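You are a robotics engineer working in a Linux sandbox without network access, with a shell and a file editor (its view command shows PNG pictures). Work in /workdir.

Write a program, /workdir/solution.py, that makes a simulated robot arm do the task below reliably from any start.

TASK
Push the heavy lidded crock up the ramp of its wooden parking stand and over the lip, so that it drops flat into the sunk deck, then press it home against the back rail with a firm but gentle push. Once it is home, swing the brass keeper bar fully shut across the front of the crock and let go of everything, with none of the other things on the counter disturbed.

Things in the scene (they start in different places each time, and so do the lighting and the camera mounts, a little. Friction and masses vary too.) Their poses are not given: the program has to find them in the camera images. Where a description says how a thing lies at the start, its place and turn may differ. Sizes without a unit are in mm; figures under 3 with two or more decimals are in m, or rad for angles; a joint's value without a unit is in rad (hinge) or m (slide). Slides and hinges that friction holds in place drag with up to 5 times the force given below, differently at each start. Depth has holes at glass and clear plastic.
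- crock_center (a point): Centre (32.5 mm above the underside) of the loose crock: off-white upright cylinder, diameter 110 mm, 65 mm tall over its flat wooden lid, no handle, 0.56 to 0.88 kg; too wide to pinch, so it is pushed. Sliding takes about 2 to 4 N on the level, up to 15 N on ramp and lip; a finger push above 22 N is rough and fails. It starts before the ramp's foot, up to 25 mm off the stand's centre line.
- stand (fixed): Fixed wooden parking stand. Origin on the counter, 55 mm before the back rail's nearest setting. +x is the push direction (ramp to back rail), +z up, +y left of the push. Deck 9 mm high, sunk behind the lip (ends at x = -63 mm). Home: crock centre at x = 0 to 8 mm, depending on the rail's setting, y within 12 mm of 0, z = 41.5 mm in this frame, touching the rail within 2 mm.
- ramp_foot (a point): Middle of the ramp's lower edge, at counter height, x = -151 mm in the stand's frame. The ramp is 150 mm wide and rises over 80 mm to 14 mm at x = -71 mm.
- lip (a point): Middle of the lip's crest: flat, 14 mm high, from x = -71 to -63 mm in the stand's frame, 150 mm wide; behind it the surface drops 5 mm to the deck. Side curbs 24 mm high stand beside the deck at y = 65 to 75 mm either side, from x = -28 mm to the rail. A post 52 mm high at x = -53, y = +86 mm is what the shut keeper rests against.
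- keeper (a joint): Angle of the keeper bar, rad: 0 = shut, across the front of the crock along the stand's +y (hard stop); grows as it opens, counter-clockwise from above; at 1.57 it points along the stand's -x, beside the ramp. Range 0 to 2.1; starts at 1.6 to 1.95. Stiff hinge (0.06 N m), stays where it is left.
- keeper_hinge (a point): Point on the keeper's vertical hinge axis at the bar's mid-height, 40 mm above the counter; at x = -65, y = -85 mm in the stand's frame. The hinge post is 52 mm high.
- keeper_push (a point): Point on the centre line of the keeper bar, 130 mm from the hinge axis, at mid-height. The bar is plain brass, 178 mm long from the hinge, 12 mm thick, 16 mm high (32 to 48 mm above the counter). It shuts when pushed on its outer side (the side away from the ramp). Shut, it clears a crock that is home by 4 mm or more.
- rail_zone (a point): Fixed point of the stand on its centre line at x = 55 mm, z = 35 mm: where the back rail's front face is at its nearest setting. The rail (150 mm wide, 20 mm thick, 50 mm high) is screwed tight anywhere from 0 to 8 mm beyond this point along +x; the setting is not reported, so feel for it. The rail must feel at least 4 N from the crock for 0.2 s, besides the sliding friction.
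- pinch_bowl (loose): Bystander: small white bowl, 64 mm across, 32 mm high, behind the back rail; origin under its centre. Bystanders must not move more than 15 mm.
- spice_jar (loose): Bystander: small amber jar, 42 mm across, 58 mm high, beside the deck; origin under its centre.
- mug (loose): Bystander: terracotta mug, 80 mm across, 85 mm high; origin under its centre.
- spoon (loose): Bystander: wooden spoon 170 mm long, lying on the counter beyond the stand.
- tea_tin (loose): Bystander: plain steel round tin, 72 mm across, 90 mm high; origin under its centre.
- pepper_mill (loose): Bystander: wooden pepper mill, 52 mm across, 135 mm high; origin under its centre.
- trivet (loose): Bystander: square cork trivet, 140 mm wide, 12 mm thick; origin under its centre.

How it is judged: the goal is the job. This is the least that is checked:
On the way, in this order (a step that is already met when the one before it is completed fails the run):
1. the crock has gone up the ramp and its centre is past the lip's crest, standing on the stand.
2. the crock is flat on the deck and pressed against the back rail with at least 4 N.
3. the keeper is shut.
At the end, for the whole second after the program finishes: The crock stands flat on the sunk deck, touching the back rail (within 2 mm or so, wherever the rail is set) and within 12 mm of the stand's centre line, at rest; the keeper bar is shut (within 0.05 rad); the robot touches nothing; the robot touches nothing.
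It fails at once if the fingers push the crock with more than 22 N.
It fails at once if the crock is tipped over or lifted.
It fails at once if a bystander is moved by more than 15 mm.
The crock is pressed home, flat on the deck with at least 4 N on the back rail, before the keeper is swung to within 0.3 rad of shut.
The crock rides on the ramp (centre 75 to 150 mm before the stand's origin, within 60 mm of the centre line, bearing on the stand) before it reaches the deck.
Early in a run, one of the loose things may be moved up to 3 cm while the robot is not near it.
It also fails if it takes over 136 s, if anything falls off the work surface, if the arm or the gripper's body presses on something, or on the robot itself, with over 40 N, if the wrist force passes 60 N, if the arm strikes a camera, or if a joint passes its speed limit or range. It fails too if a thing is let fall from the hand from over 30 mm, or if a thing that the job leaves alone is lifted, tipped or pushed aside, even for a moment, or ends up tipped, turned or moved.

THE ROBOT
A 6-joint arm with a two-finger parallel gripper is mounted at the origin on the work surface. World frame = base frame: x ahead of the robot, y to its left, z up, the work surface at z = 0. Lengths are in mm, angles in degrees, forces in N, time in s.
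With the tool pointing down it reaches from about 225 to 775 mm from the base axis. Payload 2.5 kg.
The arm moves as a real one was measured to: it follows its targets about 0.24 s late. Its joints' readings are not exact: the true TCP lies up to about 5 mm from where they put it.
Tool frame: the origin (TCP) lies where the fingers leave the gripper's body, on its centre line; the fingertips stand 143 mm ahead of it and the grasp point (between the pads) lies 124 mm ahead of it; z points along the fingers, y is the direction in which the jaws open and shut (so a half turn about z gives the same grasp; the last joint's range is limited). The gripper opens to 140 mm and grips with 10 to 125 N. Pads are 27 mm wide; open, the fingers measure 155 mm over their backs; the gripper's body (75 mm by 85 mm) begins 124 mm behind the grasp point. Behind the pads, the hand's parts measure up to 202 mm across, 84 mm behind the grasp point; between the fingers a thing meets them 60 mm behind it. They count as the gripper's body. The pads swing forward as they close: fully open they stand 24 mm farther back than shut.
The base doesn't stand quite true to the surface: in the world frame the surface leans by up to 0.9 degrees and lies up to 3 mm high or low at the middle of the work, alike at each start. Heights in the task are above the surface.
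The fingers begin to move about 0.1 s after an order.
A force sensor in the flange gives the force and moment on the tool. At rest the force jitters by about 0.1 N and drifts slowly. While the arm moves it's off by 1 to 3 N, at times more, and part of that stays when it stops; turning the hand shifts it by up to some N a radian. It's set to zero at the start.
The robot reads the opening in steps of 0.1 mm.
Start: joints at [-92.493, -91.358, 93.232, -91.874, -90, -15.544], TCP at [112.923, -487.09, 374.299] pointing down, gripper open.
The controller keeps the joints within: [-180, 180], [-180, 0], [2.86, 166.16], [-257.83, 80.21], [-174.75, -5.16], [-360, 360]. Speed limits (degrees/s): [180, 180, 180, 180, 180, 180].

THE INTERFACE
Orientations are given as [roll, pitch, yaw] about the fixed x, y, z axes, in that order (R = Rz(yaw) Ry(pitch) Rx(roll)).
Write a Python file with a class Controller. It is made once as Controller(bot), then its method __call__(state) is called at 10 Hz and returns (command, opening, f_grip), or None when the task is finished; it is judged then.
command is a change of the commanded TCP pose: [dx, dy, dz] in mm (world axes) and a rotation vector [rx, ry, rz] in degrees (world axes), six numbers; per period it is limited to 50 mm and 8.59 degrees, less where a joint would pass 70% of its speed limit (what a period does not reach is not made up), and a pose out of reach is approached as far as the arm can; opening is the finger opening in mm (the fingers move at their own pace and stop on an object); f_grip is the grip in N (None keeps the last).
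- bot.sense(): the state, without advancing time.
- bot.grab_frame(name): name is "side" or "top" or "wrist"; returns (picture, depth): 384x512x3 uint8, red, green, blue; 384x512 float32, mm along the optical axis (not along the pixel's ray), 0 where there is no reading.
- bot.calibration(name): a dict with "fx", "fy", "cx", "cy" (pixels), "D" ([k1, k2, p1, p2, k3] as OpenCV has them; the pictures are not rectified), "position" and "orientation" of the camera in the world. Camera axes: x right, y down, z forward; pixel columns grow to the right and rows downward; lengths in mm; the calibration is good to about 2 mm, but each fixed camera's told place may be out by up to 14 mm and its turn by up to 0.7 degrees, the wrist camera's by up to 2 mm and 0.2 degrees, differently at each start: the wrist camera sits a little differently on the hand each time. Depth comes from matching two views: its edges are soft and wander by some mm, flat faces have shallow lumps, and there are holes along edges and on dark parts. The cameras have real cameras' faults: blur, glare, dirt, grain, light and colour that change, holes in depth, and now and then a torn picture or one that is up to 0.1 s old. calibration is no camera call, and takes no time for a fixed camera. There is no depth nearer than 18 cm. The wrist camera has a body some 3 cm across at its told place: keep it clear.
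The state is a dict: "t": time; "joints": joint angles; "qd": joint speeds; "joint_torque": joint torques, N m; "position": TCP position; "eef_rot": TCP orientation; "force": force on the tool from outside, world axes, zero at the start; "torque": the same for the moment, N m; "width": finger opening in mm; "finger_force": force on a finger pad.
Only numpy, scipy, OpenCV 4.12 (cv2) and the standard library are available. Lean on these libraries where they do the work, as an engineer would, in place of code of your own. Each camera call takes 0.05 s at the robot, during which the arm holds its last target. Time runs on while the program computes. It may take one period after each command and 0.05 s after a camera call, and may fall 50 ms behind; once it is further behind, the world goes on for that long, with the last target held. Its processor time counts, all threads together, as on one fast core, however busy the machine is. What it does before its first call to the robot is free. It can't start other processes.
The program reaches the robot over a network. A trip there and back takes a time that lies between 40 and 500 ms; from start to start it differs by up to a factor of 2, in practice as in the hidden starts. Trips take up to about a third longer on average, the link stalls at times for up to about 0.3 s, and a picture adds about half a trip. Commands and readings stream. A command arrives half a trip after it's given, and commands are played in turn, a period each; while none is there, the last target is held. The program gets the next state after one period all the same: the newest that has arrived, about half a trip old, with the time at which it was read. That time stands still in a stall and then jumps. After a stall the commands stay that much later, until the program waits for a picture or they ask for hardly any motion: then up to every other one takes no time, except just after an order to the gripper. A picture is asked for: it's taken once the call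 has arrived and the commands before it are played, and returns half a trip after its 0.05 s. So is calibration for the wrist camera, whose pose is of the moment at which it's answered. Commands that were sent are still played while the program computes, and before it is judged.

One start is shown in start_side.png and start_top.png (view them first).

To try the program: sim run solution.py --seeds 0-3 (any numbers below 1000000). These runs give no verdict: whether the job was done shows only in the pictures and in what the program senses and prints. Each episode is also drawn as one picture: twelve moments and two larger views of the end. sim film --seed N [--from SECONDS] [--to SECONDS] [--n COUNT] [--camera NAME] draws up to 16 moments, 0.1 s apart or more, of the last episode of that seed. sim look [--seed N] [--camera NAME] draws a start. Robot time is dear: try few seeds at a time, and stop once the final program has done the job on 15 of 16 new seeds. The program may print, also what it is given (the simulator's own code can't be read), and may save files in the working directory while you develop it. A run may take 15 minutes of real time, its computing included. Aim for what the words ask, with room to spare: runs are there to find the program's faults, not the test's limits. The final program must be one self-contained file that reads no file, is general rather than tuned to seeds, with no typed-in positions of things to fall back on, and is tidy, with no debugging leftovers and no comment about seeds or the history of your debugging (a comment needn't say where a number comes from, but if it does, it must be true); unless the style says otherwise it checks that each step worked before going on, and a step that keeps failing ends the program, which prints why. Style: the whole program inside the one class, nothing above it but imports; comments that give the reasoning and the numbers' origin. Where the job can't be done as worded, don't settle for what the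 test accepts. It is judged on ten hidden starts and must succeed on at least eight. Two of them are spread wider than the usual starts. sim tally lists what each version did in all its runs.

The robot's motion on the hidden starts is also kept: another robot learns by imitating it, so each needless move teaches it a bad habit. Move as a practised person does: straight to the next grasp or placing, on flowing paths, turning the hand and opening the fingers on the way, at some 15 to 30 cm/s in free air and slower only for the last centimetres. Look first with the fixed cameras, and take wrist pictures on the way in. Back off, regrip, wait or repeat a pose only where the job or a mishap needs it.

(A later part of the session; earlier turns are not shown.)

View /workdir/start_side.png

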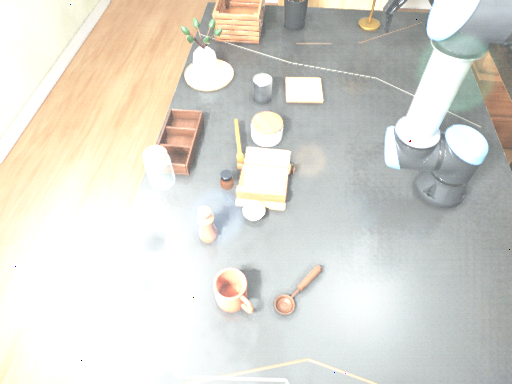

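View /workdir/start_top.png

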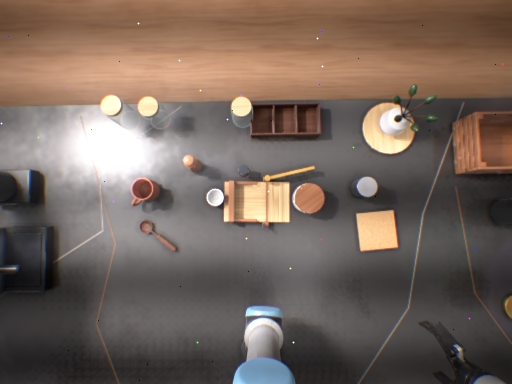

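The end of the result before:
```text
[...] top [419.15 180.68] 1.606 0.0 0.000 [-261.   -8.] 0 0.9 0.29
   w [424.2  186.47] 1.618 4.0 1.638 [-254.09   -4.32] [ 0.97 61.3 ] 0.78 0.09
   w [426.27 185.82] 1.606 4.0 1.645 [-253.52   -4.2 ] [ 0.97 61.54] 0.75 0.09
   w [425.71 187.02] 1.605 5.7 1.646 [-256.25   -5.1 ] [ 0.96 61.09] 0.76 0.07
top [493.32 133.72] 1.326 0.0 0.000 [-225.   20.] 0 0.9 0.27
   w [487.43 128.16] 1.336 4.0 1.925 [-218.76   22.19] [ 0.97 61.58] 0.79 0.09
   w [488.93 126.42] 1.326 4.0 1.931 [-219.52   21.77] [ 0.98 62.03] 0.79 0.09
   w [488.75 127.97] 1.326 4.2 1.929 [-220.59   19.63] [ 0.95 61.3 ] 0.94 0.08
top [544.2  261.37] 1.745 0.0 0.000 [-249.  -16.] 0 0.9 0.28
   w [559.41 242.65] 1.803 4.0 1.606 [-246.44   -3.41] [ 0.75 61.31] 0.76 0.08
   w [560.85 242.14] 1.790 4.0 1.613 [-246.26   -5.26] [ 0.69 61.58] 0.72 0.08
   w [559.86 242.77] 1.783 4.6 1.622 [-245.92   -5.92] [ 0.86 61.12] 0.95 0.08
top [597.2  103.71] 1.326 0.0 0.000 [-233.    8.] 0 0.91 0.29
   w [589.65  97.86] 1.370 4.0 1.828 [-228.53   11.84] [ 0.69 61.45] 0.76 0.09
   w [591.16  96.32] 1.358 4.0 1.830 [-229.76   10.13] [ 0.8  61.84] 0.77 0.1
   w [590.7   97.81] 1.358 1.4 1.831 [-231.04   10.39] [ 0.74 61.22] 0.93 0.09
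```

```bash
cd /workdir; cat solution.py hook.py > dev.py; sim run dev.py --seeds 0-1
cat > lg.py <<'E'
import pickle,sys,numpy as np
from scipy.spatial.transform import Rotation as R
np.set_printoptions(precision=1,suppress=True,linewidth=160,floatmode='fixed')
D=pickle.load(open('data/run_%s.pkl'%sys.argv[1],'rb'));Z=R.from_euler('z',-D['yaw']);o=np.r_[D['o'],0]
t0,t1,k=(float(a) for a in sys.argv[2:5])
def loc(p): q=Z.apply(p-o);q[2]-=D['c']@[*p[:2],1];return q
for st,pose,ph in D['L'][::int(k)]:
    if t0<=st['t']<=t1:
        tip=st['position']+R.from_euler('xyz',st['eef_rot'],degrees=True).apply([0,0,143])
        print('%.2f'%st['t'],loc(pose[:3]),loc(tip),'F',Z.apply(st['force']),'w%.1f ff%.1f'%(st['width'],st['finger_force']),ph)
E
```

```text
seed 0: ran (38.16 s, 0.47 s of it while the program computed)
  peaks (forces smoothed over 0.04 s; joint_speed as a share of its limit): {'wrist_N': 20.78, 'joint_speed': 0.36}
  printed:
    top t1.0 [493.44 130.69] yaw 1.326 rail 0.0 keeper 0.000 [-221.   24.] 0 0.88
    wrist t4.8 [487.9  125.93] yaw 1.329 rail 4.7 keeper 1.930 [-219.43   21.4 ] [ 0.89 60.96] 0.95
    [4.94 0.16] 73.98868809150628 -0.0043670270769136125 [0.97 0.91] -0.004593317462324942
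    log 493_130
seed 1: ran (37.67 s, 0.47 s of it while the program computed)
  peaks (forces smoothed over 0.04 s; joint_speed as a share of its limit): {'wrist_N': 13.73, 'joint_speed': 0.28}
  printed:
    top t0.9 [545.85 259.23] yaw 1.745 rail 0.0 keeper 0.000 [-241.  -24.] 0 0.89
    wrist t5.0 [560.7  240.93] yaw 1.787 rail 4.9 keeper 1.616 [-245.06   -6.03] [ 0.82 60.83] 0.93
    [4.72 0.81] 73.9803752007317 0.00025348914131439364 [-0.47  0.77] 0.004642320018270141
    log 545_259
seed 0 drawn, picture: /workdir/pics/film_14_0.png
seed 1 drawn, picture: /workdir/pics/film_14_1.png
2 run
```

View /workdir/pics/film_14_0.png

```bash
cd /workdir; python3 lg.py 493_130 4 40 1 | cut -c1-118
```

```bash
cd /workdir; python3 lg.py 545_259 4 40 2 | cut -c1-118
```

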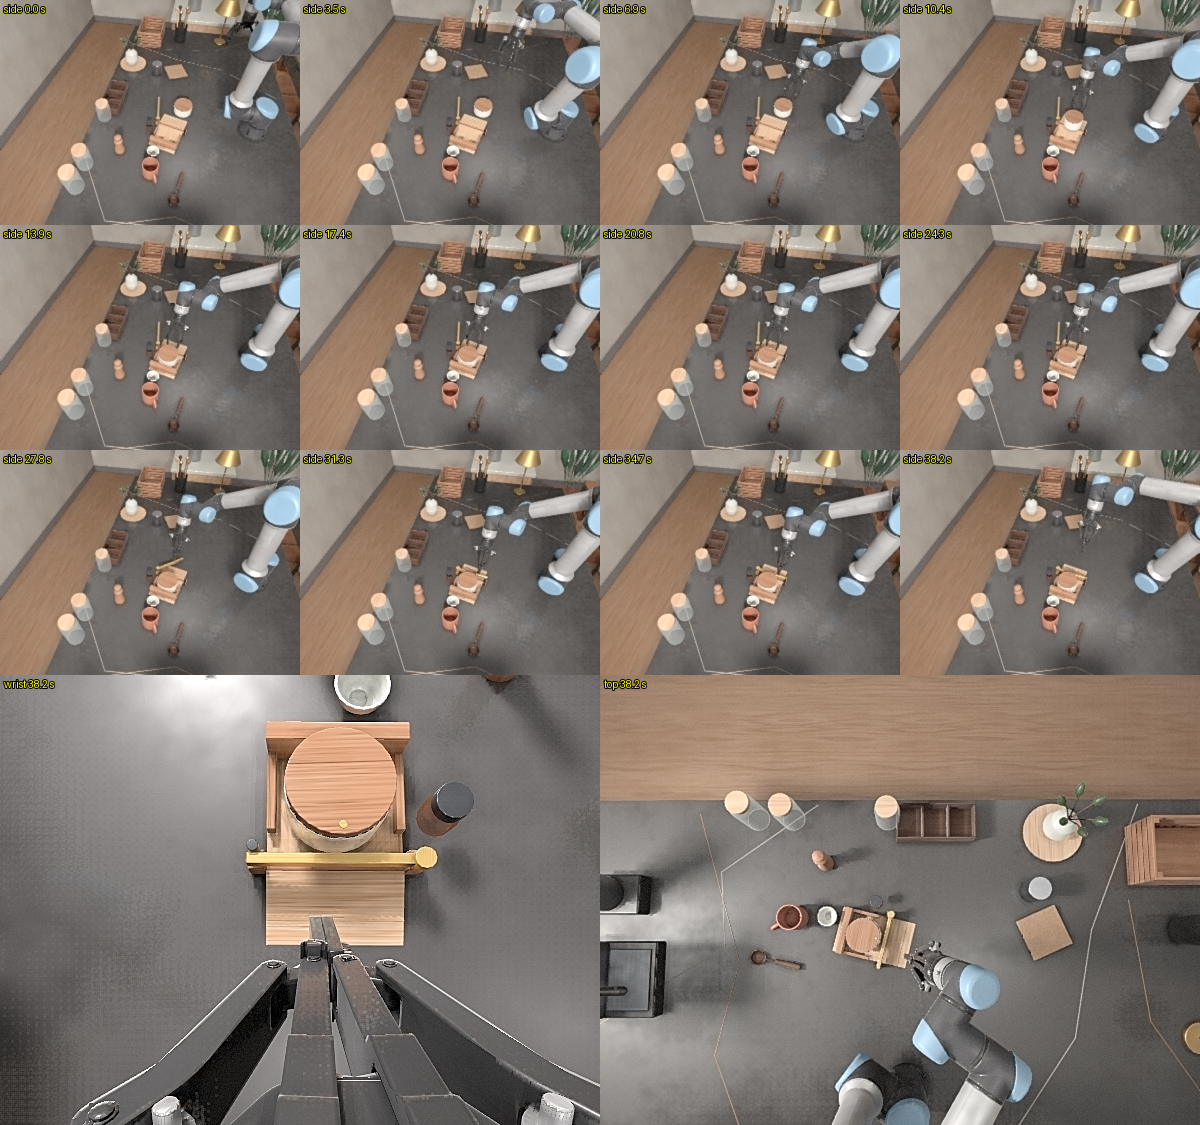

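```text
4.03 [-294.0   20.5  241.8] [-298.2   22.4  241.7] F [-13.0   3.4  -3.3] w50.0 ff0.0 go_to_view/settle
4.12 [-294.6   21.1  239.1] [-296.0   21.4  241.8] F [-14.4   2.5  -3.3] w50.0 ff0.0 push_home/follow
4.86 [-296.3   22.8  231.1] [-294.0   20.5  241.8] F [-14.3   3.2  -3.9] w50.0 ff0.0 push_home/follow
4.95 [-298.9   25.4  217.8] [-294.0   20.5  241.8] F [-14.1   3.0  -3.8] w50.0 ff0.0 push_home/follow
5.06 [-301.8   28.7  198.9] [-294.0   20.5  241.8] F [-14.2   3.1  -3.9] w50.0 ff0.0 push_home/follow
5.16 [-304.6   32.3  174.4] [-294.0   20.5  241.8] F [-14.5   3.4  -3.8] w50.0 ff0.0 push_home/follow
5.26 [-306.5   35.3  147.7] [-294.2   20.7  241.1] F [-14.6   2.8  -3.0] w50.0 ff0.0 push_home/follow
5.36 [-307.6   37.3  120.9] [-294.9   21.2  238.2] F [-13.8   3.0  -2.2] w50.0 ff0.0 push_home/follow
5.45 [-308.0   38.3   94.0] [-296.1   22.3  232.4] F [-14.2   3.2  -2.1] w50.0 ff0.0 push_home/follow
5.56 [-307.6   38.4   68.3] [-298.4   24.4  220.5] F [-13.7   3.0  -1.2] w50.0 ff0.0 push_home/follow
5.65 [-305.5   38.0   48.0] [-300.9   26.8  205.7] F [-14.2   4.2  -1.4] w50.0 ff0.0 push_home/follow
5.75 [-302.4   37.4   33.4] [-303.5   29.6  185.0] F [-14.5   3.1  -1.6] w50.0 ff0.0 push_home/follow
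5.86 [-297.1   36.4   25.4] [-305.9   32.4  159.0] F [-14.5   3.5  -2.2] w50.0 ff0.0 push_home/follow
5.96 [-292.2   35.4   21.6] [-307.5   34.4  133.4] F [-13.4   3.2  -1.6] w50.0 ff0.0 push_home/follow
6.06 [-290.0   35.0   20.0] [-308.4   35.7  107.4] F [-13.2   3.4  -2.8] w50.0 ff0.0 push_home/follow
6.15 [-290.0   35.0   20.0] [-308.1   36.4   84.7] F [-13.3   4.6  -2.0] w50.0 ff0.0 push_home
6.25 [-290.0   35.0   20.0] [-306.6   36.7   63.0] F [-14.3   5.2  -2.8] w50.0 ff0.0 push_home
6.36 [-290.0   35.0   20.0] [-303.4   36.7   45.1] F [-14.4   4.1  -3.1] w50.0 ff0.0 push_home
6.45 [-290.0   35.0   20.0] [-299.5   36.3   34.6] F [-13.3   4.5  -3.3] w50.0 ff0.0 push_home
6.55 [-290.0   35.0   20.0] [-295.5   35.8   27.5] F [-14.4   4.9  -3.2] w50.0 ff0.0 push_home
6.66 [-290.0   35.0   20.0] [-292.5   35.4   23.3] F [-13.0   3.6  -2.7] w50.0 ff0.0 push_home
6.75 [-290.0   35.0   20.0] [-291.2   35.2   21.6] F [-13.3   4.2  -2.5] w50.0 ff0.0 push_home
6.85 [-290.0   35.0   20.0] [-290.5   35.1   20.7] F [-13.5   4.1  -2.6] w50.0 ff0.0 push_home
6.96 [-287.8   34.6   20.0] [-290.2   35.0   20.3] F [-13.5   4.7  -2.6] w50.0 ff0.0 push_home/follow
7.06 [-284.9   34.0   20.0] [-290.1   35.0   20.1] F [-13.6   4.6  -2.7] w50.0 ff0.0 push_home/follow
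7.16 [-281.9   33.5   20.0] [-290.0   35.0   20.1] F [-13.4   4.7  -2.4] w50.0 ff0.0 push_home/follow
7.26 [-279.0   32.9   20.0] [-290.0   35.0   20.0] F [-13.6   4.8  -2.6] w50.0 ff0.0 push_home/follow
7.35 [-276.0   32.4   20.0] [-290.0   35.0   20.0] F [-13.2   4.5  -2.4] w50.0 ff0.0 push_home/follow
7.45 [-272.5   31.8   20.0] [-289.6   34.9   20.0] F [-13.8   4.3  -2.7] w50.0 ff0.0 push_home/follow
7.56 [-267.6   31.0   20.0] [-288.0   34.6   20.0] F [-13.3   3.9  -2.7] w50.0 ff0.0 push_home/follow
7.65 [-261.8   29.9   20.0] [-286.0   34.2   20.0] F [-13.9   4.1  -2.7] w50.0 ff0.0 push_home/follow
7.75 [-255.9   28.7   20.0] [-283.4   33.7   20.0] F [-13.5   4.4  -2.8] w50.0 ff0.0 push_home/follow
7.85 [-250.1   27.5   20.0] [-280.6   33.2   20.0] F [-13.7   3.7  -2.4] w50.0 ff0.0 push_home/follow
7.96 [-244.2   26.2   20.0] [-277.3   32.7   20.0] F [-14.1   4.5  -2.7] w50.0 ff0.0 push_home/follow
8.05 [-238.4   24.8   20.0] [-274.3   32.0   20.0] F [-16.7   4.6  -2.8] w50.0 ff1.4 push_home/follow
8.16 [-232.6   23.3   20.0] [-269.7   31.2   20.0] F [-16.4   5.0  -2.5] w50.0 ff1.1 push_home/follow
8.25 [-226.8   22.0   20.0] [-265.0   30.3   20.1] F [-17.0   4.7  -1.9] w50.0 ff1.1 push_home/follow
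8.35 [-220.9   20.9   20.0] [-259.5   29.2   20.1] F [-18.0   5.1  -1.3] w50.0 ff1.5 push_home/follow
8.46 [-215.0   20.1   20.0] [-253.5   27.8   20.1] F [-17.1   5.0  -1.4] w50.0 ff1.5 push_home/follow
8.56 [-209.0   19.7   20.0] [-247.7   26.5   20.1] F [-17.3   4.8  -1.2] w50.0 ff1.6 push_home/follow
8.66 [-203.0   19.0   20.0] [-241.9   25.2   20.1] F [-18.5   4.6  -1.7] w50.0 ff1.7 push_home/follow
8.75 [-197.2   17.7   20.0] [-236.6   23.9   20.1] F [-16.8   4.0  -1.0] w50.0 ff1.7 push_home/follow
8.85 [-191.4   16.1   20.0] [-230.8   22.6   20.1] F [-17.1   5.3  -1.3] w50.0 ff1.8 push_home/follow
8.95 [-185.8   14.1   20.6] [-224.9   21.4   20.2] F [-18.6   5.8  -1.0] w50.0 ff1.8 push_home/follow
9.05 [-180.3   11.9   21.4] [-219.0   20.5   20.1] F [-18.5   5.2  -0.8] w50.1 ff1.8 push_home/follow
9.15 [-175.0    9.5   22.8] [-213.0   19.8   20.1] F [-17.1   4.2  -0.3] w50.1 ff1.9 push_home/follow
9.26 [-170.2    7.2   24.3] [-206.6   18.9   20.1] F [-17.5   4.8  -0.0] w50.1 ff1.9 push_home/follow
9.36 [-166.6    5.2   25.3] [-200.8   17.8   20.1] F [-16.5   4.4  -0.9] w50.1 ff1.9 push_home/follow
9.46 [-163.7    3.3   26.1] [-195.0   16.4   20.2] F [-17.7   4.8  -0.8] w50.1 ff1.8 push_home/follow
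9.55 [-160.0    1.4   27.1] [-189.7   14.9   20.5] F [-16.7   4.5  -3.2] w50.1 ff1.6 push_home/follow
9.66 [-154.3    0.3   28.6] [-183.6   12.9   21.2] F [-17.2   3.7  -4.3] w50.0 ff1.4 push_home/follow
9.75 [-148.5    0.1   30.2] [-178.7   10.9   22.2] F [-16.8   4.1  -4.6] w50.0 ff1.3 push_home/follow
9.85 [-142.8   -0.1   31.8] [-173.9    8.7   23.4] F [-16.0   3.7  -3.8] w50.0 ff1.3 push_home/follow
9.96 [-137.0   -0.0   33.4] [-169.5    6.4   24.6] F [-17.0   4.2  -5.1] w50.0 ff1.3 push_home/follow
10.05 [-131.1    0.0   34.6] [-166.2    4.5   25.4] F [-15.6   3.9  -5.1] w50.0 ff1.4 push_home/follow
10.16 [-125.2   -0.0   35.6] [-161.7    2.6   26.6] F [-16.1   3.4  -5.5] w50.0 ff1.5 push_home/follow
10.25 [-119.3   -0.0   35.7] [-157.3    1.4   27.8] F [-17.1   4.0  -4.9] w50.0 ff1.6 push_home/follow
10.36 [-113.3   -0.0   35.4] [-151.6    0.6   29.4] F [-18.1   2.8  -4.3] w50.0 ff1.6 push_home/follow
10.45 [-107.3   -0.0   35.0] [-146.5    0.2   30.8] F [-16.6   3.4  -4.6] w50.0 ff1.6 push_home/follow
10.56 [-101.6   -0.0   34.8] [-140.3   -0.0   32.4] F [-17.6   2.9  -2.9] w50.0 ff1.7 push_home/follow
10.65 [-96.4   0.0  34.5] [-135.0   -0.1   33.7] F [-18.4   2.3  -1.7] w50.1 ff1.8 push_home/follow
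10.76 [-91.7  -0.0  34.2] [-128.7   -0.3   34.8] F [-19.2   3.8  -0.3] w50.1 ff1.9 push_home/follow
10.86 [-87.4   0.0  33.9] [-122.8   -0.3   35.3] F [-18.8   3.4  -0.5] w50.1 ff2.0 push_home/follow
10.95 [-83.6  -0.0  33.3] [-117.2   -0.3   35.3] F [-16.5   2.1  -1.8] w50.0 ff1.0 push_home/follow
11.06 [-80.3  -0.0  32.1] [-110.7   -0.1   35.0] F [-16.0   2.5  -3.3] w50.0 ff0.8 push_home/follow
11.16 [-77.4   0.0  30.8] [-105.1   -0.1   34.8] F [-15.9   4.0  -4.3] w50.0 ff0.8 push_home/follow
11.26 [-74.7  -0.0  29.8] [-99.7  -0.0  34.5] F [-17.0   3.6  -3.5] w50.0 ff0.9 push_home/follow
11.36 [-72.1  -0.0  29.0] [-94.8  -0.0  34.3] F [-16.5   3.5  -3.8] w50.0 ff0.9 push_home/follow
11.46 [-69.7   0.0  28.4] [-90.3  -0.0  33.9] F [-16.5   2.3  -3.9] w50.0 ff0.9 push_home/follow
11.55 [-67.5  -0.0  27.8] [-86.6  -0.1  33.4] F [-16.2   3.0  -2.2] w50.0 ff1.1 push_home/follow
11.65 [-65.4  -0.0  27.3] [-82.9  -0.2  32.6] F [-16.8   2.9  -0.1] w50.1 ff1.3 push_home/follow
11.75 [-64.0  -0.0  27.0] [-79.7  -0.2  31.6] F [-17.7   2.4  -0.8] w50.1 ff1.4 push_home/follow
11.86 [-64.0  -0.0  27.0] [-76.6  -0.2  30.5] F [-17.2   3.1  -0.8] w50.1 ff1.4 push_home
11.95 [-64.0  -0.0  27.0] [-74.1  -0.2  29.7] F [-16.9   1.7  -1.4] w50.1 ff1.4 push_home
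12.06 [-64.0  -0.0  27.0] [-71.4  -0.2  28.9] F [-16.6   2.9  -1.4] w50.1 ff1.4 push_home
12.15 [-64.0  -0.0  27.0] [-69.2  -0.2  28.3] F [-16.9   2.3  -1.0] w50.1 ff1.4 push_home
12.26 [-64.0  -0.0  27.0] [-67.0  -0.2  27.8] F [-16.3   3.4  -0.8] w50.1 ff1.4 push_home
12.36 [-64.0  -0.0  27.0] [-65.6  -0.2  27.4] F [-16.4   3.1  -0.9] w50.1 ff1.4 push_home
12.46 [-63.8  -0.0  27.0] [-64.8  -0.2  27.3] F [-16.7   3.7  -0.6] w50.1 ff1.4 push_home
12.55 [-63.7  -0.0  27.0] [-64.5  -0.2  27.2] F [-16.8   3.0  -0.4] w50.1 ff1.4 push_home
12.65 [-63.5  -0.0  27.0] [-64.4  -0.2  27.2] F [-16.7   2.9  -0.4] w50.1 ff1.4 push_home
12.75 [-63.4   0.0  27.0] [-64.3  -0.2  27.1] F [-16.9   3.2  -0.3] w50.1 ff1.4 push_home
12.86 [-63.2   0.0  27.0] [-64.3  -0.2  27.1] F [-16.8   3.0  -0.7] w50.1 ff1.4 push_home
12.95 [-63.1  -0.0  27.0] [-64.2  -0.2  27.1] F [-16.9   3.1  -0.6] w50.1 ff1.4 push_home
13.05 [-62.9  -0.0  27.0] [-64.1  -0.2  27.1] F [-16.9   2.8  -0.5] w50.1 ff1.4 push_home
13.15 [-62.8  -0.0  27.0] [-64.0  -0.2  27.1] F [-16.8   2.5  -0.5] w50.1 ff1.4 push_home
13.25 [-62.6  -0.0  27.0] [-63.9  -0.2  27.1] F [-16.9   2.9  -0.5] w50.1 ff1.4 push_home
13.35 [-62.5   0.0  27.0] [-63.7  -0.2  27.1] F [-17.1   2.9  -0.4] w50.1 ff1.4 push_home
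13.45 [-62.3   0.0  27.0] [-63.6  -0.2  27.1] F [-16.8   3.4  -0.4] w50.1 ff1.4 push_home
13.55 [-62.2  -0.0  27.0] [-63.4  -0.2  27.1] F [-16.8   3.3  -0.8] w50.1 ff1.4 push_home
13.65 [-62.0  -0.0  27.0] [-63.3  -0.2  27.1] F [-16.9   3.3  -1.0] w50.1 ff1.4 push_home
13.76 [-61.9  -0.0  27.0] [-63.1  -0.2  27.1] F [-17.0   3.0  -1.1] w50.1 ff1.4 push_home
13.86 [-61.7  -0.0  27.0] [-63.0  -0.2  27.1] F [-17.1   3.2  -1.1] w50.1 ff1.4 push_home
13.95 [-61.6   0.0  27.0] [-62.8  -0.2  27.1] F [-16.8   3.5  -1.1] w50.1 ff1.4 push_home
14.06 [-61.4   0.0  27.0] [-62.7  -0.2  27.1] F [-16.5   3.3  -1.3] w50.1 ff1.3 push_home
14.15 [-61.3  -0.0  27.0] [-62.5  -0.2  27.1] F [-16.3   3.4  -1.6] w50.1 ff1.3 push_home
14.25 [-61.1  -0.0  27.0] [-62.3  -0.1  27.0] F [-14.4   3.2  -2.3] w50.0 ff0.0 push_home
14.36 [-61.0  -0.0  27.0] [-62.0  -0.0  27.0] F [-15.3   3.4  -2.5] w50.0 ff0.3 push_home
14.46 [-60.8  -0.0  27.0] [-61.9  -0.1  27.0] F [-15.8   3.0  -2.4] w50.0 ff0.4 push_home
14.56 [-60.7   0.0  27.0] [-61.8  -0.0  27.0] F [-16.3   3.2  -2.1] w50.0 ff0.6 push_home
14.66 [-60.5   0.0  27.0] [-61.7  -0.1  27.0] F [-16.7   3.4  -2.4] w50.0 ff0.8 push_home
14.75 [-60.4  -0.0  27.0] [-61.6  -0.1  27.0] F [-17.2   3.3  -2.3] w50.0 ff1.0 push_home
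14.85 [-60.2  -0.0  27.0] [-61.5  -0.1  27.0] F [-17.2   3.1  -2.3] w50.0 ff1.0 push_home
14.96 [-60.1  -0.0  27.0] [-61.3  -0.1  27.0] F [-16.8   3.2  -2.2] w50.0 ff1.0 push_home
15.06 [-59.9  -0.0  27.0] [-61.2  -0.1  27.0] F [-16.6   3.3  -2.3] w50.0 ff1.0 push_home
15.16 [-59.8   0.0  27.0] [-61.0  -0.1  27.0] F [-17.0   3.4  -2.3] w50.0 ff1.0 push_home
15.26 [-59.6   0.0  27.0] [-60.9  -0.1  27.0] F [-17.2   3.3  -2.1] w50.0 ff1.0 push_home
15.36 [-59.5  -0.0  27.0] [-60.7  -0.1  27.0] F [-17.3   3.0  -2.2] w50.0 ff1.0 push_home
15.45 [-59.3  -0.0  27.0] [-60.6  -0.1  27.0] F [-17.0   3.0  -2.1] w50.0 ff1.0 push_home
15.56 [-59.2  -0.0  27.0] [-60.4  -0.1  27.0] F [-17.7   3.2  -2.2] w50.0 ff1.0 push_home
15.65 [-59.0  -0.0  27.0] [-60.3  -0.1  27.0] F [-17.5   2.7  -2.4] w50.0 ff1.0 push_home
15.75 [-58.9   0.0  27.0] [-60.1  -0.1  27.0] F [-17.2   2.7  -2.4] w50.0 ff1.0 push_home
15.86 [-58.7   0.0  27.0] [-60.0  -0.1  27.0] F [-17.1   3.1  -2.4] w50.0 ff1.0 push_home
15.96 [-58.6  -0.0  27.0] [-59.8  -0.1  27.0] F [-16.9   3.1  -2.3] w50.0 ff1.0 push_home
16.06 [-58.4  -0.0  27.0] [-59.7  -0.1  27.0] F [-16.9   2.8  -2.4] w50.0 ff1.0 push_home
16.16 [-58.3  -0.0  27.0] [-59.5  -0.1  27.0] F [-16.6   3.1  -2.4] w50.0 ff1.0 push_home
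16.26 [-58.1  -0.0  27.0] [-59.4  -0.1  27.0] F [-16.7   3.1  -2.2] w50.0 ff1.0 push_home
16.35 [-58.0   0.0  27.0] [-59.2  -0.1  27.0] F [-16.9   3.3  -2.0] w50.0 ff1.0 push_home
16.45 [-57.8   0.0  27.0] [-59.1  -0.1  27.0] F [-16.9   3.3  -2.3] w50.0 ff1.0 push_home
16.56 [-57.7  -0.0  27.0] [-58.9  -0.1  27.0] F [-16.9   3.2  -2.3] w50.0 ff1.0 push_home
16.66 [-57.5  -0.0  27.0] [-58.8  -0.1  27.0] F [-16.7   3.2  -2.2] w50.0 ff1.0 push_home
16.76 [-57.4  -0.0  27.0] [-58.6  -0.1  27.0] F [-16.5   3.4  -2.4] w50.0 ff1.0 push_home
16.85 [-57.2  -0.0  27.0] [-58.5  -0.1  27.0] F [-16.6   3.2  -2.2] w50.0 ff1.0 push_home
16.96 [-57.1   0.0  27.0] [-58.3  -0.1  27.0] F [-17.0   3.1  -2.4] w50.0 ff1.0 push_home
17.05 [-56.9   0.0  27.0] [-58.2  -0.1  27.0] F [-17.0   2.9  -2.2] w50.0 ff1.0 push_home
17.16 [-56.8  -0.0  27.0] [-58.0  -0.1  27.0] F [-16.9   3.2  -2.0] w50.0 ff1.0 push_home
17.25 [-56.6  -0.0  27.0] [-57.9  -0.1  27.0] F [-16.9   3.5  -2.2] w50.0 ff1.0 push_home
17.35 [-56.5  -0.0  27.0] [-57.8  -0.1  27.0] F [-17.0   2.9  -2.4] w50.0 ff1.0 push_home
17.46 [-56.3  -0.0  27.0] [-57.6  -0.1  27.0] F [-17.2   3.1  -2.4] w50.0 ff1.0 push_home
17.55 [-56.2   0.0  27.0] [-57.4  -0.1  27.0] F [-17.3   2.9  -2.7] w50.0 ff1.0 push_home
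17.66 [-56.0   0.0  27.0] [-57.3  -0.1  27.0] F [-17.3   3.3  -2.7] w50.0 ff1.0 push_home
17.75 [-55.9  -0.0  27.0] [-57.1  -0.1  27.0] F [-17.3   3.3  -2.7] w50.0 ff1.0 push_home
17.85 [-55.7  -0.0  27.0] [-57.0  -0.1  27.0] F [-17.0   3.4  -3.0] w50.0 ff1.0 push_home
17.95 [-55.6  -0.0  27.0] [-56.8  -0.1  27.0] F [-16.9   3.3  -2.5] w50.0 ff1.0 push_home
18.06 [-55.4  -0.0  27.0] [-56.7  -0.1  27.0] F [-17.1   3.0  -2.6] w50.0 ff1.0 push_home
18.16 [-55.3   0.0  27.0] [-56.5  -0.1  27.0] F [-17.0   3.1  -2.3] w50.0 ff1.0 push_home
18.25 [-55.1   0.0  27.0] [-56.4  -0.1  27.0] F [-17.3   3.3  -2.3] w50.0 ff1.0 push_home
18.35 [-55.0  -0.0  27.0] [-56.2  -0.1  27.0] F [-17.3   2.9  -2.5] w50.0 ff1.0 push_home
18.46 [-54.8  -0.0  27.0] [-56.1  -0.1  27.0] F [-17.3   3.0  -2.3] w50.0 ff1.0 push_home
18.55 [-54.7  -0.0  27.0] [-55.9  -0.1  27.0] F [-17.1   2.9  -2.0] w50.0 ff1.0 push_home
18.65 [-54.5  -0.0  27.0] [-55.8  -0.1  27.0] F [-17.0   3.0  -2.5] w50.0 ff1.0 push_home
18.75 [-54.4   0.0  27.0] [-55.6  -0.1  27.0] F [-17.3   3.0  -2.3] w50.0 ff1.0 push_home
18.86 [-54.2   0.0  27.0] [-55.5  -0.1  27.0] F [-16.9   3.1  -2.2] w50.0 ff1.0 push_home
18.96 [-54.1  -0.0  27.0] [-55.3  -0.1  27.0] F [-17.4   2.8  -2.2] w50.0 ff1.0 push_home
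19.05 [-53.9  -0.0  27.0] [-55.2  -0.1  27.0] F [-17.4   2.5  -2.3] w50.0 ff1.0 push_home
19.15 [-53.8  -0.0  27.0] [-55.0  -0.1  27.0] F [-17.3   2.5  -2.3] w50.0 ff1.0 push_home
19.25 [-53.6  -0.0  27.0] [-54.9  -0.1  27.0] F [-17.0   2.9  -2.2] w50.0 ff1.0 push_home
19.35 [-53.5   0.0  27.0] [-54.8  -0.1  27.0] F [-17.2   2.9  -2.6] w50.0 ff1.0 push_home
19.45 [-53.3   0.0  27.0] [-54.6  -0.1  27.1] F [-17.1   3.1  -2.2] w50.0 ff1.0 push_home
19.55 [-53.2  -0.0  27.0] [-54.5  -0.1  27.0] F [-17.1   2.8  -2.6] w50.0 ff1.0 push_home
19.65 [-53.0  -0.0  27.0] [-54.3  -0.1  27.0] F [-16.8   2.8  -2.1] w50.0 ff1.0 push_home
19.75 [-52.9  -0.0  27.0] [-54.1  -0.1  27.0] F [-17.0   2.9  -2.1] w50.0 ff1.0 push_home
19.86 [-52.7  -0.0  27.0] [-54.0  -0.1  27.0] F [-16.9   2.7  -1.9] w50.0 ff1.0 push_home
19.95 [-52.6   0.0  27.0] [-53.8  -0.1  27.0] F [-17.0   3.0  -1.9] w50.0 ff1.0 push_home
20.06 [-52.4   0.0  27.0] [-53.7  -0.1  27.0] F [-16.8   2.6  -1.9] w50.0 ff1.0 push_home
20.15 [-52.3  -0.0  27.0] [-53.5  -0.1  27.0] F [-16.8   2.6  -1.8] w50.0 ff1.0 push_home
20.26 [-52.1  -0.0  27.0] [-53.4  -0.1  27.0] F [-16.5   2.7  -1.9] w50.0 ff1.1 push_home
20.36 [-52.0  -0.0  27.0] [-53.2  -0.1  27.0] F [-16.7   3.0  -2.0] w50.0 ff1.1 push_home
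20.46 [-51.8  -0.0  27.0] [-53.1  -0.1  27.0] F [-16.9   2.7  -2.1] w50.0 ff1.1 push_home
20.56 [-51.7   0.0  27.0] [-53.0  -0.1  27.0] F [-16.9   2.5  -2.0] w50.0 ff1.1 push_home
20.65 [-51.5   0.0  27.0] [-52.8  -0.1  27.0] F [-16.7   2.4  -2.0] w50.0 ff1.1 push_home
20.76 [-51.4  -0.0  27.0] [-52.6  -0.1  27.0] F [-16.8   2.3  -2.1] w50.0 ff1.1 push_home
20.85 [-51.2  -0.0  27.0] [-52.5  -0.1  27.0] F [-17.0   2.7  -1.7] w50.0 ff1.1 push_home
20.96 [-51.1  -0.0  27.0] [-52.3  -0.1  27.0] F [-16.8   2.5  -2.0] w50.0 ff1.1 push_home
21.06 [-50.9  -0.0  27.0] [-52.2  -0.1  27.0] F [-17.0   2.8  -1.9] w50.0 ff1.1 push_home
21.16 [-50.8   0.0  27.0] [-52.0  -0.1  27.0] F [-16.9   2.7  -2.1] w50.0 ff1.1 push_home
21.25 [-50.6   0.0  27.0] [-51.9  -0.1  27.0] F [-16.8   2.7  -1.9] w50.0 ff1.1 push_home
21.35 [-50.5  -0.0  27.0] [-51.8  -0.1  27.0] F [-16.9   2.9  -1.8] w50.0 ff1.1 push_home
21.46 [-50.3  -0.0  27.0] [-51.6  -0.1  27.0] F [-16.3   3.0  -2.0] w50.0 ff1.1 push_home
21.56 [-50.2  -0.0  27.0] [-51.4  -0.1  27.0] F [-16.5   3.0  -1.9] w50.0 ff1.1 push_home
21.65 [-50.0  -0.0  27.0] [-51.3  -0.1  27.0] F [-16.2   2.9  -2.0] w50.0 ff1.1 push_home
21.75 [-49.9   0.0  27.0] [-51.1  -0.1  27.0] F [-16.0   3.0  -2.2] w50.0 ff1.1 push_home
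21.86 [-49.7   0.0  27.0] [-51.0  -0.1  27.0] F [-16.7   2.7  -1.9] w50.0 ff1.1 push_home
21.96 [-49.6  -0.0  27.0] [-50.8  -0.1  27.0] F [-16.2   2.7  -1.9] w50.0 ff1.1 push_home
22.06 [-49.4  -0.0  27.0] [-50.7  -0.1  27.0] F [-16.4   3.0  -1.7] w50.0 ff1.1 push_home
22.16 [-49.3  -0.0  27.0] [-50.5  -0.1  27.0] F [-16.5   3.1  -2.0] w50.0 ff1.1 push_home
22.25 [-49.1  -0.0  27.0] [-50.4  -0.1  27.0] F [-16.9   3.2  -2.0] w50.0 ff1.1 push_home
22.35 [-49.0   0.0  27.0] [-50.3  -0.1  27.0] F [-16.9   3.1  -1.9] w50.0 ff1.4 push_home
22.45 [-49.0   0.0  27.0] [-50.2  -0.1  27.0] F [-17.7   3.0  -1.5] w50.0 ff1.6 push_home
22.55 [-49.0   0.0  27.0] [-50.2  -0.2  27.0] F [-18.5   3.1  -1.9] w50.0 ff1.9 push_home
22.65 [-49.0   0.0  27.0] [-50.1  -0.2  27.0] F [-19.3   3.1  -1.3] w50.0 ff2.2 push_home
22.75 [-49.0   0.0  27.0] [-50.0  -0.2  27.0] F [-19.6   2.9  -1.5] w50.0 ff2.5 push_home
22.85 [-49.0   0.0  27.0] [-49.9  -0.2  27.0] F [-20.2   3.0  -1.1] w50.0 ff2.8 push_home
22.96 [-49.0   0.0  27.0] [-49.8  -0.2  27.0] F [-20.7   3.5  -1.1] w50.0 ff3.1 push_home
23.05 [-49.0   0.0  27.0] [-49.8  -0.3  27.0] F [-21.2   3.3  -0.6] w50.0 ff3.2 push_home
23.15 [-49.0   0.0  27.0] [-49.8  -0.2  27.0] F [-21.3   3.1  -0.9] w50.0 ff3.2 push_home
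23.26 [-49.0   0.0  27.0] [-49.8  -0.2  27.0] F [-21.5   3.1  -0.8] w50.0 ff3.3 push_home
23.35 [-49.0   0.0  27.0] [-49.8  -0.3  27.0] F [-21.3   3.1  -0.8] w50.0 ff3.3 push_home
23.45 [-49.0   0.0  27.0] [-49.8  -0.3  27.0] F [-21.5   3.2  -0.8] w50.0 ff3.3 push_home
23.55 [-49.0   0.0  27.0] [-49.8  -0.3  27.0] F [-21.4   3.2  -0.6] w50.0 ff3.3 push_home
23.66 [-49.0   0.0  27.0] [-49.8  -0.3  27.0] F [-21.4   3.2  -0.8] w50.0 ff3.3 push_home
23.76 [-49.0   0.0  27.0] [-49.8  -0.3  27.0] F [-21.5   3.0  -0.8] w50.0 ff3.3 push_home
23.86 [-49.0   0.0  27.0] [-49.8  -0.2  27.0] F [-21.6   3.3  -0.9] w50.0 ff3.3 push_home
23.96 [-51.8   0.3  28.0] [-49.8  -0.3  27.0] F [-21.2   3.0  -0.7] w50.0 ff3.3 shut_keeper/follow
24.06 [-60.2   1.0  31.0] [-49.8  -0.3  27.0] F [-21.5   3.2  -0.8] w50.0 ff3.3 shut_keeper/follow
24.16 [-71.0  -0.0  36.0] [-49.8  -0.3  27.0] F [-21.5   3.2  -0.5] w50.0 ff3.3 shut_keeper/follow
24.25 [-80.4  -3.7  42.9] [-49.8  -0.3  27.0] F [-21.4   3.1  -0.6] w50.0 ff3.3 shut_keeper/follow
24.35 [-88.6  -9.3  51.4] [-49.8  -0.2  27.0] F [-21.2   3.0  -0.9] w50.0 ff3.3 shut_keeper/follow
24.45 [-96.7 -17.0  61.3] [-50.2  -0.1  27.2] F [-18.0   2.5  -3.3] w50.0 ff1.7 shut_keeper/follow
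24.55 [-105.3  -27.3   71.6] [-52.4   0.3  28.2] F [-13.3   3.0  -2.7] w50.0 ff0.0 shut_keeper/follow
24.65 [-115.8  -41.0   79.4] [-58.2   0.4  30.5] F [-13.8   4.2  -2.5] w50.0 ff0.0 shut_keeper/follow
24.76 [-128.1  -56.6   80.1] [-66.9  -0.8  34.9] F [-14.2   4.3  -3.7] w48.7 ff0.0 shut_keeper/follow
24.86 [-139.8  -72.8   80.2] [-75.5  -3.6  40.8] F [-13.8   2.8  -3.2] w45.6 ff0.0 shut_keeper/follow
24.95 [-150.7  -89.6   80.3] [-83.3  -7.9  47.6] F [-14.1   3.4  -3.3] w40.8 ff0.0 shut_keeper/follow
25.05 [-160.5 -107.0   80.3] [-91.6 -14.6  56.3] F [-14.0   3.5  -3.2] w34.3 ff0.0 shut_keeper/follow
25.15 [-168.2 -125.3   80.3] [-100.5  -23.8   65.4] F [-14.9   3.9  -2.5] w26.9 ff0.0 shut_keeper/follow
25.25 [-170.6 -145.0   80.0] [-110.3  -35.6   72.7] F [-15.8   1.7  -1.6] w20.8 ff0.0 shut_keeper/follow
25.36 [-166.0 -158.3   69.0] [-122.2  -50.6   77.2] F [-14.7   4.0  -1.8] w15.5 ff0.0 shut_keeper/follow
25.46 [-163.6 -164.0   55.8] [-133.4  -65.8   79.2] F [-14.0   4.1  -3.0] w10.5 ff0.0 shut_keeper/follow
25.56 [-163.6 -163.7   44.3] [-144.2  -81.9   80.2] F [-14.2   3.0  -3.3] w6.0 ff0.0 shut_keeper/follow
25.65 [-164.5 -161.5   34.8] [-153.3  -97.6   80.7] F [-14.5   3.4  -2.9] w2.2 ff0.0 shut_keeper/follow
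25.75 [-166.0 -157.5   28.1] [-161.3 -115.4   80.8] F [-14.8   4.2  -0.6] w0.0 ff0.0 shut_keeper/follow
25.86 [-168.1 -151.6   28.0] [-165.6 -134.3   78.3] F [-14.5   2.7  -1.7] w0.0 ff0.0 shut_keeper/follow
25.96 [-170.0 -146.6   28.0] [-165.7 -148.0   71.0] F [-15.0   2.1  -1.4] w0.0 ff0.0 shut_keeper/follow
26.05 [-172.1 -142.0   28.0] [-164.9 -155.8   61.8] F [-15.3   2.9  -2.2] w0.0 ff0.0 shut_keeper/follow
26.15 [-174.7 -136.8   28.0] [-164.4 -159.7   51.2] F [-15.0   2.0  -3.0] w0.0 ff0.0 shut_keeper/follow
26.25 [-178.0 -130.1   28.0] [-164.8 -160.1   41.7] F [-14.7   2.6  -2.2] w0.0 ff0.0 shut_keeper/follow
26.36 [-180.6 -120.9   28.0] [-165.9 -157.5   34.3] F [-15.2   2.6  -3.1] w0.0 ff0.0 shut_keeper/follow
26.46 [-183.4 -109.6   28.0] [-167.4 -153.5   30.8] F [-14.5   2.7  -2.7] w0.0 ff0.0 shut_keeper/follow
26.55 [-185.8  -96.9   28.0] [-169.1 -149.4   29.4] F [-14.1   2.8  -3.2] w0.0 ff0.0 shut_keeper/follow
26.66 [-186.4  -84.0   28.0] [-171.2 -144.4   28.7] F [-12.3   2.4  -1.1] w-0.0 ff0.6 shut_keeper/follow
26.76 [-185.7  -71.0   28.0] [-173.6 -139.1   28.4] F [-14.1   1.7  -2.9] w-0.0 ff0.5 shut_keeper/follow
26.85 [-183.7  -58.2   28.0] [-176.2 -133.1   28.3] F [-13.7   3.5  -2.8] w-0.0 ff0.5 shut_keeper/follow
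26.95 [-180.2  -45.7   28.0] [-179.0 -124.9   28.2] F [-13.2   2.1  -2.8] w-0.0 ff0.5 shut_keeper/follow
27.06 [-175.4  -33.6   28.0] [-182.0 -114.1   28.2] F [-13.5   1.2  -2.8] w-0.0 ff0.5 shut_keeper/follow
27.15 [-169.4  -22.2   28.0] [-184.0 -103.6   28.3] F [-14.1   1.0  -2.5] w-0.0 ff0.5 shut_keeper/follow
27.25 [-162.1  -11.4   28.0] [-185.2  -91.4   28.3] F [-14.0   1.0  -3.8] w-0.0 ff0.7 shut_keeper/follow
27.35 [-153.7   -1.5   28.0] [-185.3  -78.8   28.4] F [-13.2   1.5  -3.3] w-0.0 ff0.7 shut_keeper/follow
27.46 [-144.2    7.3   28.0] [-183.7  -65.1   28.4] F [-13.8   1.8  -2.3] w-0.0 ff0.7 shut_keeper/follow
27.56 [-133.9   15.2   28.0] [-181.0  -52.7   28.5] F [-14.0   1.3  -3.2] w-0.0 ff0.7 shut_keeper/follow
27.65 [-123.1   21.8   28.0] [-177.2  -41.5   28.5] F [-14.6   1.6  -2.4] w-0.0 ff0.6 shut_keeper/follow
27.75 [-113.9   26.3   28.0] [-171.9  -29.8   28.5] F [-14.8   1.5  -2.0] w-0.0 ff0.6 shut_keeper/follow
27.85 [-106.5   28.8   28.0] [-165.4  -18.8   28.4] F [-15.1   2.4  -2.3] w-0.0 ff0.6 shut_keeper/follow
27.95 [-100.5   30.7   28.0] [-157.7   -8.6   28.4] F [-16.0   1.3  -2.4] w-0.0 ff0.6 shut_keeper/follow
28.06 [-95.8  32.0  28.0] [-148.1    1.5   28.4] F [-15.3   0.6  -2.2] w-0.0 ff0.6 shut_keeper/follow
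28.16 [-92.0  33.1  28.0] [-138.5    9.8   28.3] F [-14.9   0.7  -3.5] w-0.0 ff0.6 shut_keeper/follow
28.25 [-90.1  33.5  28.0] [-129.4   16.2   28.3] F [-15.4   2.0  -3.5] w-0.0 ff0.6 shut_keeper/follow
28.35 [-90.1  33.5  28.0] [-120.2   21.6   28.2] F [-14.6   1.7  -3.1] w-0.0 ff0.6 shut_keeper
28.46 [-90.1  33.5  28.0] [-111.5   25.8   28.2] F [-15.7   2.5  -3.5] w-0.0 ff0.6 shut_keeper
28.55 [-90.1  33.5  28.0] [-105.3   28.3   28.1] F [-15.8   1.9  -3.5] w-0.0 ff0.6 shut_keeper
28.65 [-90.1  33.5  28.0] [-99.8  30.3  28.1] F [-14.8   0.9  -2.5] w-0.0 ff0.5 shut_keeper
28.76 [-90.1  33.5  28.0] [-95.2  31.8  28.1] F [-14.8   2.1  -2.4] w-0.0 ff0.5 shut_keeper
28.85 [-90.1  33.5  28.0] [-92.8  32.6  28.1] F [-15.2   2.1  -3.3] w-0.0 ff0.5 shut_keeper
28.95 [-89.7  33.6  28.0] [-91.4  33.0  28.1] F [-15.3   1.9  -2.7] w-0.0 ff0.5 shut_keeper
29.05 [-89.3  33.7  28.0] [-90.7  33.2  28.1] F [-15.4   2.2  -2.8] w-0.0 ff0.5 shut_keeper
29.16 [-88.9  33.8  28.0] [-90.5  33.3  28.1] F [-15.9   1.4  -2.6] w-0.0 ff0.5 shut_keeper
29.25 [-88.5  33.8  28.0] [-90.3  33.3  28.1] F [-15.7   2.2  -2.8] w-0.0 ff0.5 shut_keeper
29.35 [-88.2  33.9  28.0] [-90.3  33.4  28.1] F [-15.6   1.7  -2.4] w-0.0 ff0.5 shut_keeper
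29.45 [-87.8  34.0  28.0] [-90.2  33.4  28.1] F [-15.7   2.0  -2.9] w-0.0 ff0.5 shut_keeper
29.56 [-87.4  34.0  28.0] [-89.9  33.4  28.1] F [-15.6   2.1  -3.1] w-0.0 ff0.5 shut_keeper
29.65 [-87.0  34.1  28.0] [-89.7  33.5  28.1] F [-15.6   1.8  -3.6] w-0.0 ff0.5 shut_keeper
29.75 [-86.6  34.2  28.0] [-89.3  33.5  28.1] F [-15.1   1.6  -3.0] w-0.0 ff0.5 shut_keeper
29.86 [-86.2  34.2  28.0] [-88.9  33.6  28.1] F [-15.1   1.6  -2.9] w-0.0 ff0.5 shut_keeper
29.96 [-85.8  34.3  28.0] [-88.5  33.7  28.1] F [-15.1   1.9  -3.0] w-0.0 ff0.5 shut_keeper
30.05 [-85.4  34.4  28.0] [-88.2  33.8  28.1] F [-15.1   1.7  -3.0] w-0.0 ff0.5 shut_keeper
30.15 [-85.0  34.4  28.0] [-87.7  33.8  28.1] F [-15.6   2.0  -2.5] w-0.0 ff0.5 shut_keeper
30.15 [-84.7  34.5  28.0] [-87.7  33.8  28.1] F [-15.6   2.0  -2.5] w-0.0 ff0.5 shut_keeper
30.36 [-84.3  34.6  28.0] [-87.0  34.0  28.1] F [-15.5   1.6  -3.0] w-0.0 ff0.5 shut_keeper
30.45 [-83.9  34.6  28.0] [-86.6  34.0  28.1] F [-15.4   1.5  -2.9] w-0.0 ff0.5 shut_keeper
30.56 [-83.5  34.7  28.0] [-86.3  34.1  28.1] F [-15.7   1.7  -2.7] w-0.0 ff0.5 shut_keeper
30.66 [-83.1  34.7  28.0] [-86.1  34.1  28.1] F [-15.6   1.2  -2.5] w-0.0 ff0.5 shut_keeper
30.76 [-82.7  34.8  28.0] [-85.7  34.2  28.1] F [-15.3   1.7  -2.3] w-0.0 ff0.5 shut_keeper
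30.85 [-82.3  34.8  28.0] [-85.4  34.2  28.1] F [-15.1   1.4  -2.4] w-0.0 ff0.5 shut_keeper
30.96 [-81.9  34.9  28.0] [-85.0  34.3  28.1] F [-15.9   1.9  -2.0] w-0.0 ff0.5 shut_keeper
31.06 [-81.5  34.9  28.0] [-84.7  34.3  28.1] F [-15.7   1.7  -2.4] w-0.0 ff0.5 shut_keeper
31.16 [-81.1  35.0  28.0] [-84.3  34.4  28.1] F [-15.3   1.7  -2.4] w-0.0 ff0.5 shut_keeper
31.25 [-80.8  35.0  28.0] [-83.9  34.5  28.1] F [-15.4   1.2  -3.1] w-0.0 ff0.5 shut_keeper
31.35 [-80.5  35.1  28.0] [-83.5  34.5  28.1] F [-15.5   1.4  -2.7] w-0.0 ff0.5 shut_keeper
31.45 [-80.1  35.1  28.0] [-83.1  34.6  28.1] F [-15.6   1.5  -2.5] w-0.0 ff0.5 shut_keeper
31.56 [-79.8  35.2  28.0] [-82.7  34.6  28.1] F [-15.6   1.8  -2.5] w-0.0 ff0.5 shut_keeper
31.66 [-79.5  35.2  28.0] [-82.3  34.7  28.1] F [-15.5   1.8  -2.7] w-0.0 ff0.5 shut_keeper
31.75 [-79.1  35.3  28.0] [-82.0  34.7  28.1] F [-15.3   2.0  -2.5] w-0.0 ff0.5 shut_keeper
31.86 [-78.8  35.3  28.0] [-81.5  34.8  28.1] F [-15.5   1.6  -2.4] w-0.0 ff0.5 shut_keeper
31.96 [-78.5  35.3  28.0] [-81.2  34.8  28.1] F [-15.5   1.6  -2.7] w-0.0 ff0.5 shut_keeper
32.06 [-78.2  35.4  28.0] [-80.8  34.9  28.1] F [-15.3   1.9  -2.2] w-0.0 ff0.5 shut_keeper
32.16 [-77.8  35.4  28.0] [-80.5  34.9  28.0] F [-15.4   1.8  -2.2] w-0.0 ff0.5 shut_keeper
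32.25 [-77.5  35.5  28.0] [-80.2  34.9  28.1] F [-15.5   1.5  -2.8] w-0.0 ff0.5 shut_keeper
32.36 [-77.2  35.5  28.0] [-79.9  35.0  28.1] F [-15.4   1.6  -2.6] w-0.0 ff0.5 shut_keeper
32.46 [-76.8  35.5  28.0] [-79.5  35.1  28.1] F [-15.3   2.0  -2.5] w-0.0 ff0.5 shut_keeper
32.56 [-76.5  35.6  28.0] [-79.2  35.1  28.1] F [-15.5   1.8  -2.7] w-0.0 ff0.5 shut_keeper
32.65 [-76.2  35.6  28.0] [-78.9  35.2  28.1] F [-16.1   1.7  -2.5] w-0.0 ff0.5 shut_keeper
32.76 [-75.8  35.6  28.0] [-78.5  35.2  28.1] F [-15.9   2.0  -2.0] w0.0 ff0.5 shut_keeper
32.85 [-75.5  35.7  28.0] [-78.2  35.2  28.1] F [-16.1   2.5  -2.3] w0.0 ff0.5 shut_keeper
32.95 [-75.2  35.7  28.0] [-77.9  35.2  28.1] F [-15.9   2.1  -2.4] w0.0 ff0.5 shut_keeper
33.05 [-74.9  35.7  28.0] [-77.6  35.3  28.1] F [-16.7   2.2  -1.8] w0.0 ff1.0 shut_keeper
33.16 [-74.5  35.8  28.0] [-77.5  35.3  28.1] F [-18.5   2.2  -1.4] w0.0 ff1.9 shut_keeper
33.25 [-74.5  35.8  28.0] [-77.4  35.3  28.0] F [-20.5   2.5  -0.6] w0.0 ff2.6 shut_keeper
33.35 [-74.5  35.8  28.0] [-77.2  35.2  28.1] F [-22.6   2.4   0.0] w0.0 ff3.4 shut_keeper
33.46 [-74.5  35.8  28.0] [-77.1  35.2  28.0] F [-24.4   3.2   0.9] w0.0 ff4.3 shut_keeper
33.55 [-74.5  35.8  28.0] [-77.0  35.2  28.1] F [-26.6   3.5   1.4] w0.0 ff5.1 shut_keeper
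33.65 [-74.5  35.8  28.0] [-76.9  35.1  28.1] F [-28.5   3.9   2.3] w0.0 ff5.9 shut_keeper
33.75 [-74.5  35.8  28.0] [-76.7  35.2  28.0] F [-30.9   4.2   3.0] w0.0 ff6.8 shut_keeper
33.86 [-74.5  35.8  28.0] [-76.7  35.2  28.0] F [-32.7   4.8   3.9] w0.0 ff7.5 shut_keeper
33.96 [-74.5  35.8  28.0] [-76.6  35.2  28.0] F [-33.6   4.9   4.3] w0.0 ff7.8 shut_keeper
34.05 [-74.5  35.8  28.0] [-76.6  35.2  28.0] F [-33.9   5.2   4.5] w0.0 ff8.0 shut_keeper
34.16 [-74.5  35.8  28.0] [-76.6  35.2  28.0] F [-34.2   5.2   4.7] w0.0 ff8.0 shut_keeper
34.26 [-77.3  35.7  29.1] [-76.6  35.2  28.0] F [-34.2   5.3   4.7] w0.0 ff8.1 withdraw/follow
34.35 [-85.5  35.8  32.4] [-76.6  35.1  28.0] F [-34.1   4.9   4.5] w0.0 ff8.1 withdraw/follow
34.45 [-97.9  35.5  39.1] [-76.6  35.2  28.0] F [-34.3   5.3   4.5] w0.0 ff8.1 withdraw/follow
34.55 [-107.7   33.4   50.2] [-76.6  35.2  28.0] F [-34.2   5.1   4.5] w0.0 ff8.1 withdraw/follow
34.66 [-116.2   31.3   62.9] [-76.6  35.2  28.0] F [-34.2   5.3   4.6] w0.0 ff8.1 withdraw/follow
34.76 [-123.9   29.3   77.3] [-76.9  35.2  28.2] F [-29.0   2.7  -0.6] w0.0 ff6.6 withdraw/follow
34.86 [-130.6   27.7   93.9] [-78.2  35.7  29.0] F [-14.0   2.9  -4.1] w0.0 ff0.5 withdraw/follow
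34.96 [-136.1   26.3  113.3] [-83.3  35.7  31.8] F [-14.1   3.0  -3.3] w0.0 ff0.0 withdraw/follow
35.05 [-139.5   25.4  133.4] [-91.1  35.2  36.5] F [-14.3   2.7  -3.7] w0.0 ff0.0 withdraw/follow
35.15 [-140.7   25.1  148.2] [-100.3   33.9   44.5] F [-15.7   2.1  -3.3] w0.0 ff0.0 withdraw/follow
35.25 [-141.0   25.0  157.0] [-109.1   32.1   55.1] F [-15.4   3.4  -1.8] w0.0 ff0.0 withdraw/follow
35.35 [-141.0   25.0  160.0] [-117.4   30.2   67.9] F [-14.5   2.3  -1.5] w0.0 ff0.0 withdraw/follow
35.46 [-141.0   25.0  160.0] [-125.3   28.2   84.3] F [-15.9   3.6  -2.3] w0.0 ff0.0 withdraw/settle
35.55 [-141.0   25.0  160.0] [-131.0   26.7  100.1] F [-15.2   2.3  -2.3] w0.0 ff0.0 withdraw/settle
35.66 [-141.0   25.0  160.0] [-135.9   25.4  119.5] F [-14.5   2.4  -2.2] w0.0 ff0.0 withdraw/settle
35.76 [-141.0   25.0  160.0] [-138.6   24.8  135.2] F [-13.9   1.7  -3.0] w0.0 ff0.0 withdraw/settle
35.85 [-141.0   25.0  160.0] [-139.9   24.6  146.0] F [-13.7   3.7  -2.4] w0.0 ff0.0 withdraw/settle
35.95 [-141.0   25.0  160.0] [-140.6   24.7  153.3] F [-13.5   2.9  -1.7] w0.0 ff0.0 withdraw/settle
36.06 [-141.0   25.0  160.0] [-140.8   24.8  157.2] F [-13.9   2.6  -1.9] w0.0 ff0.0
```

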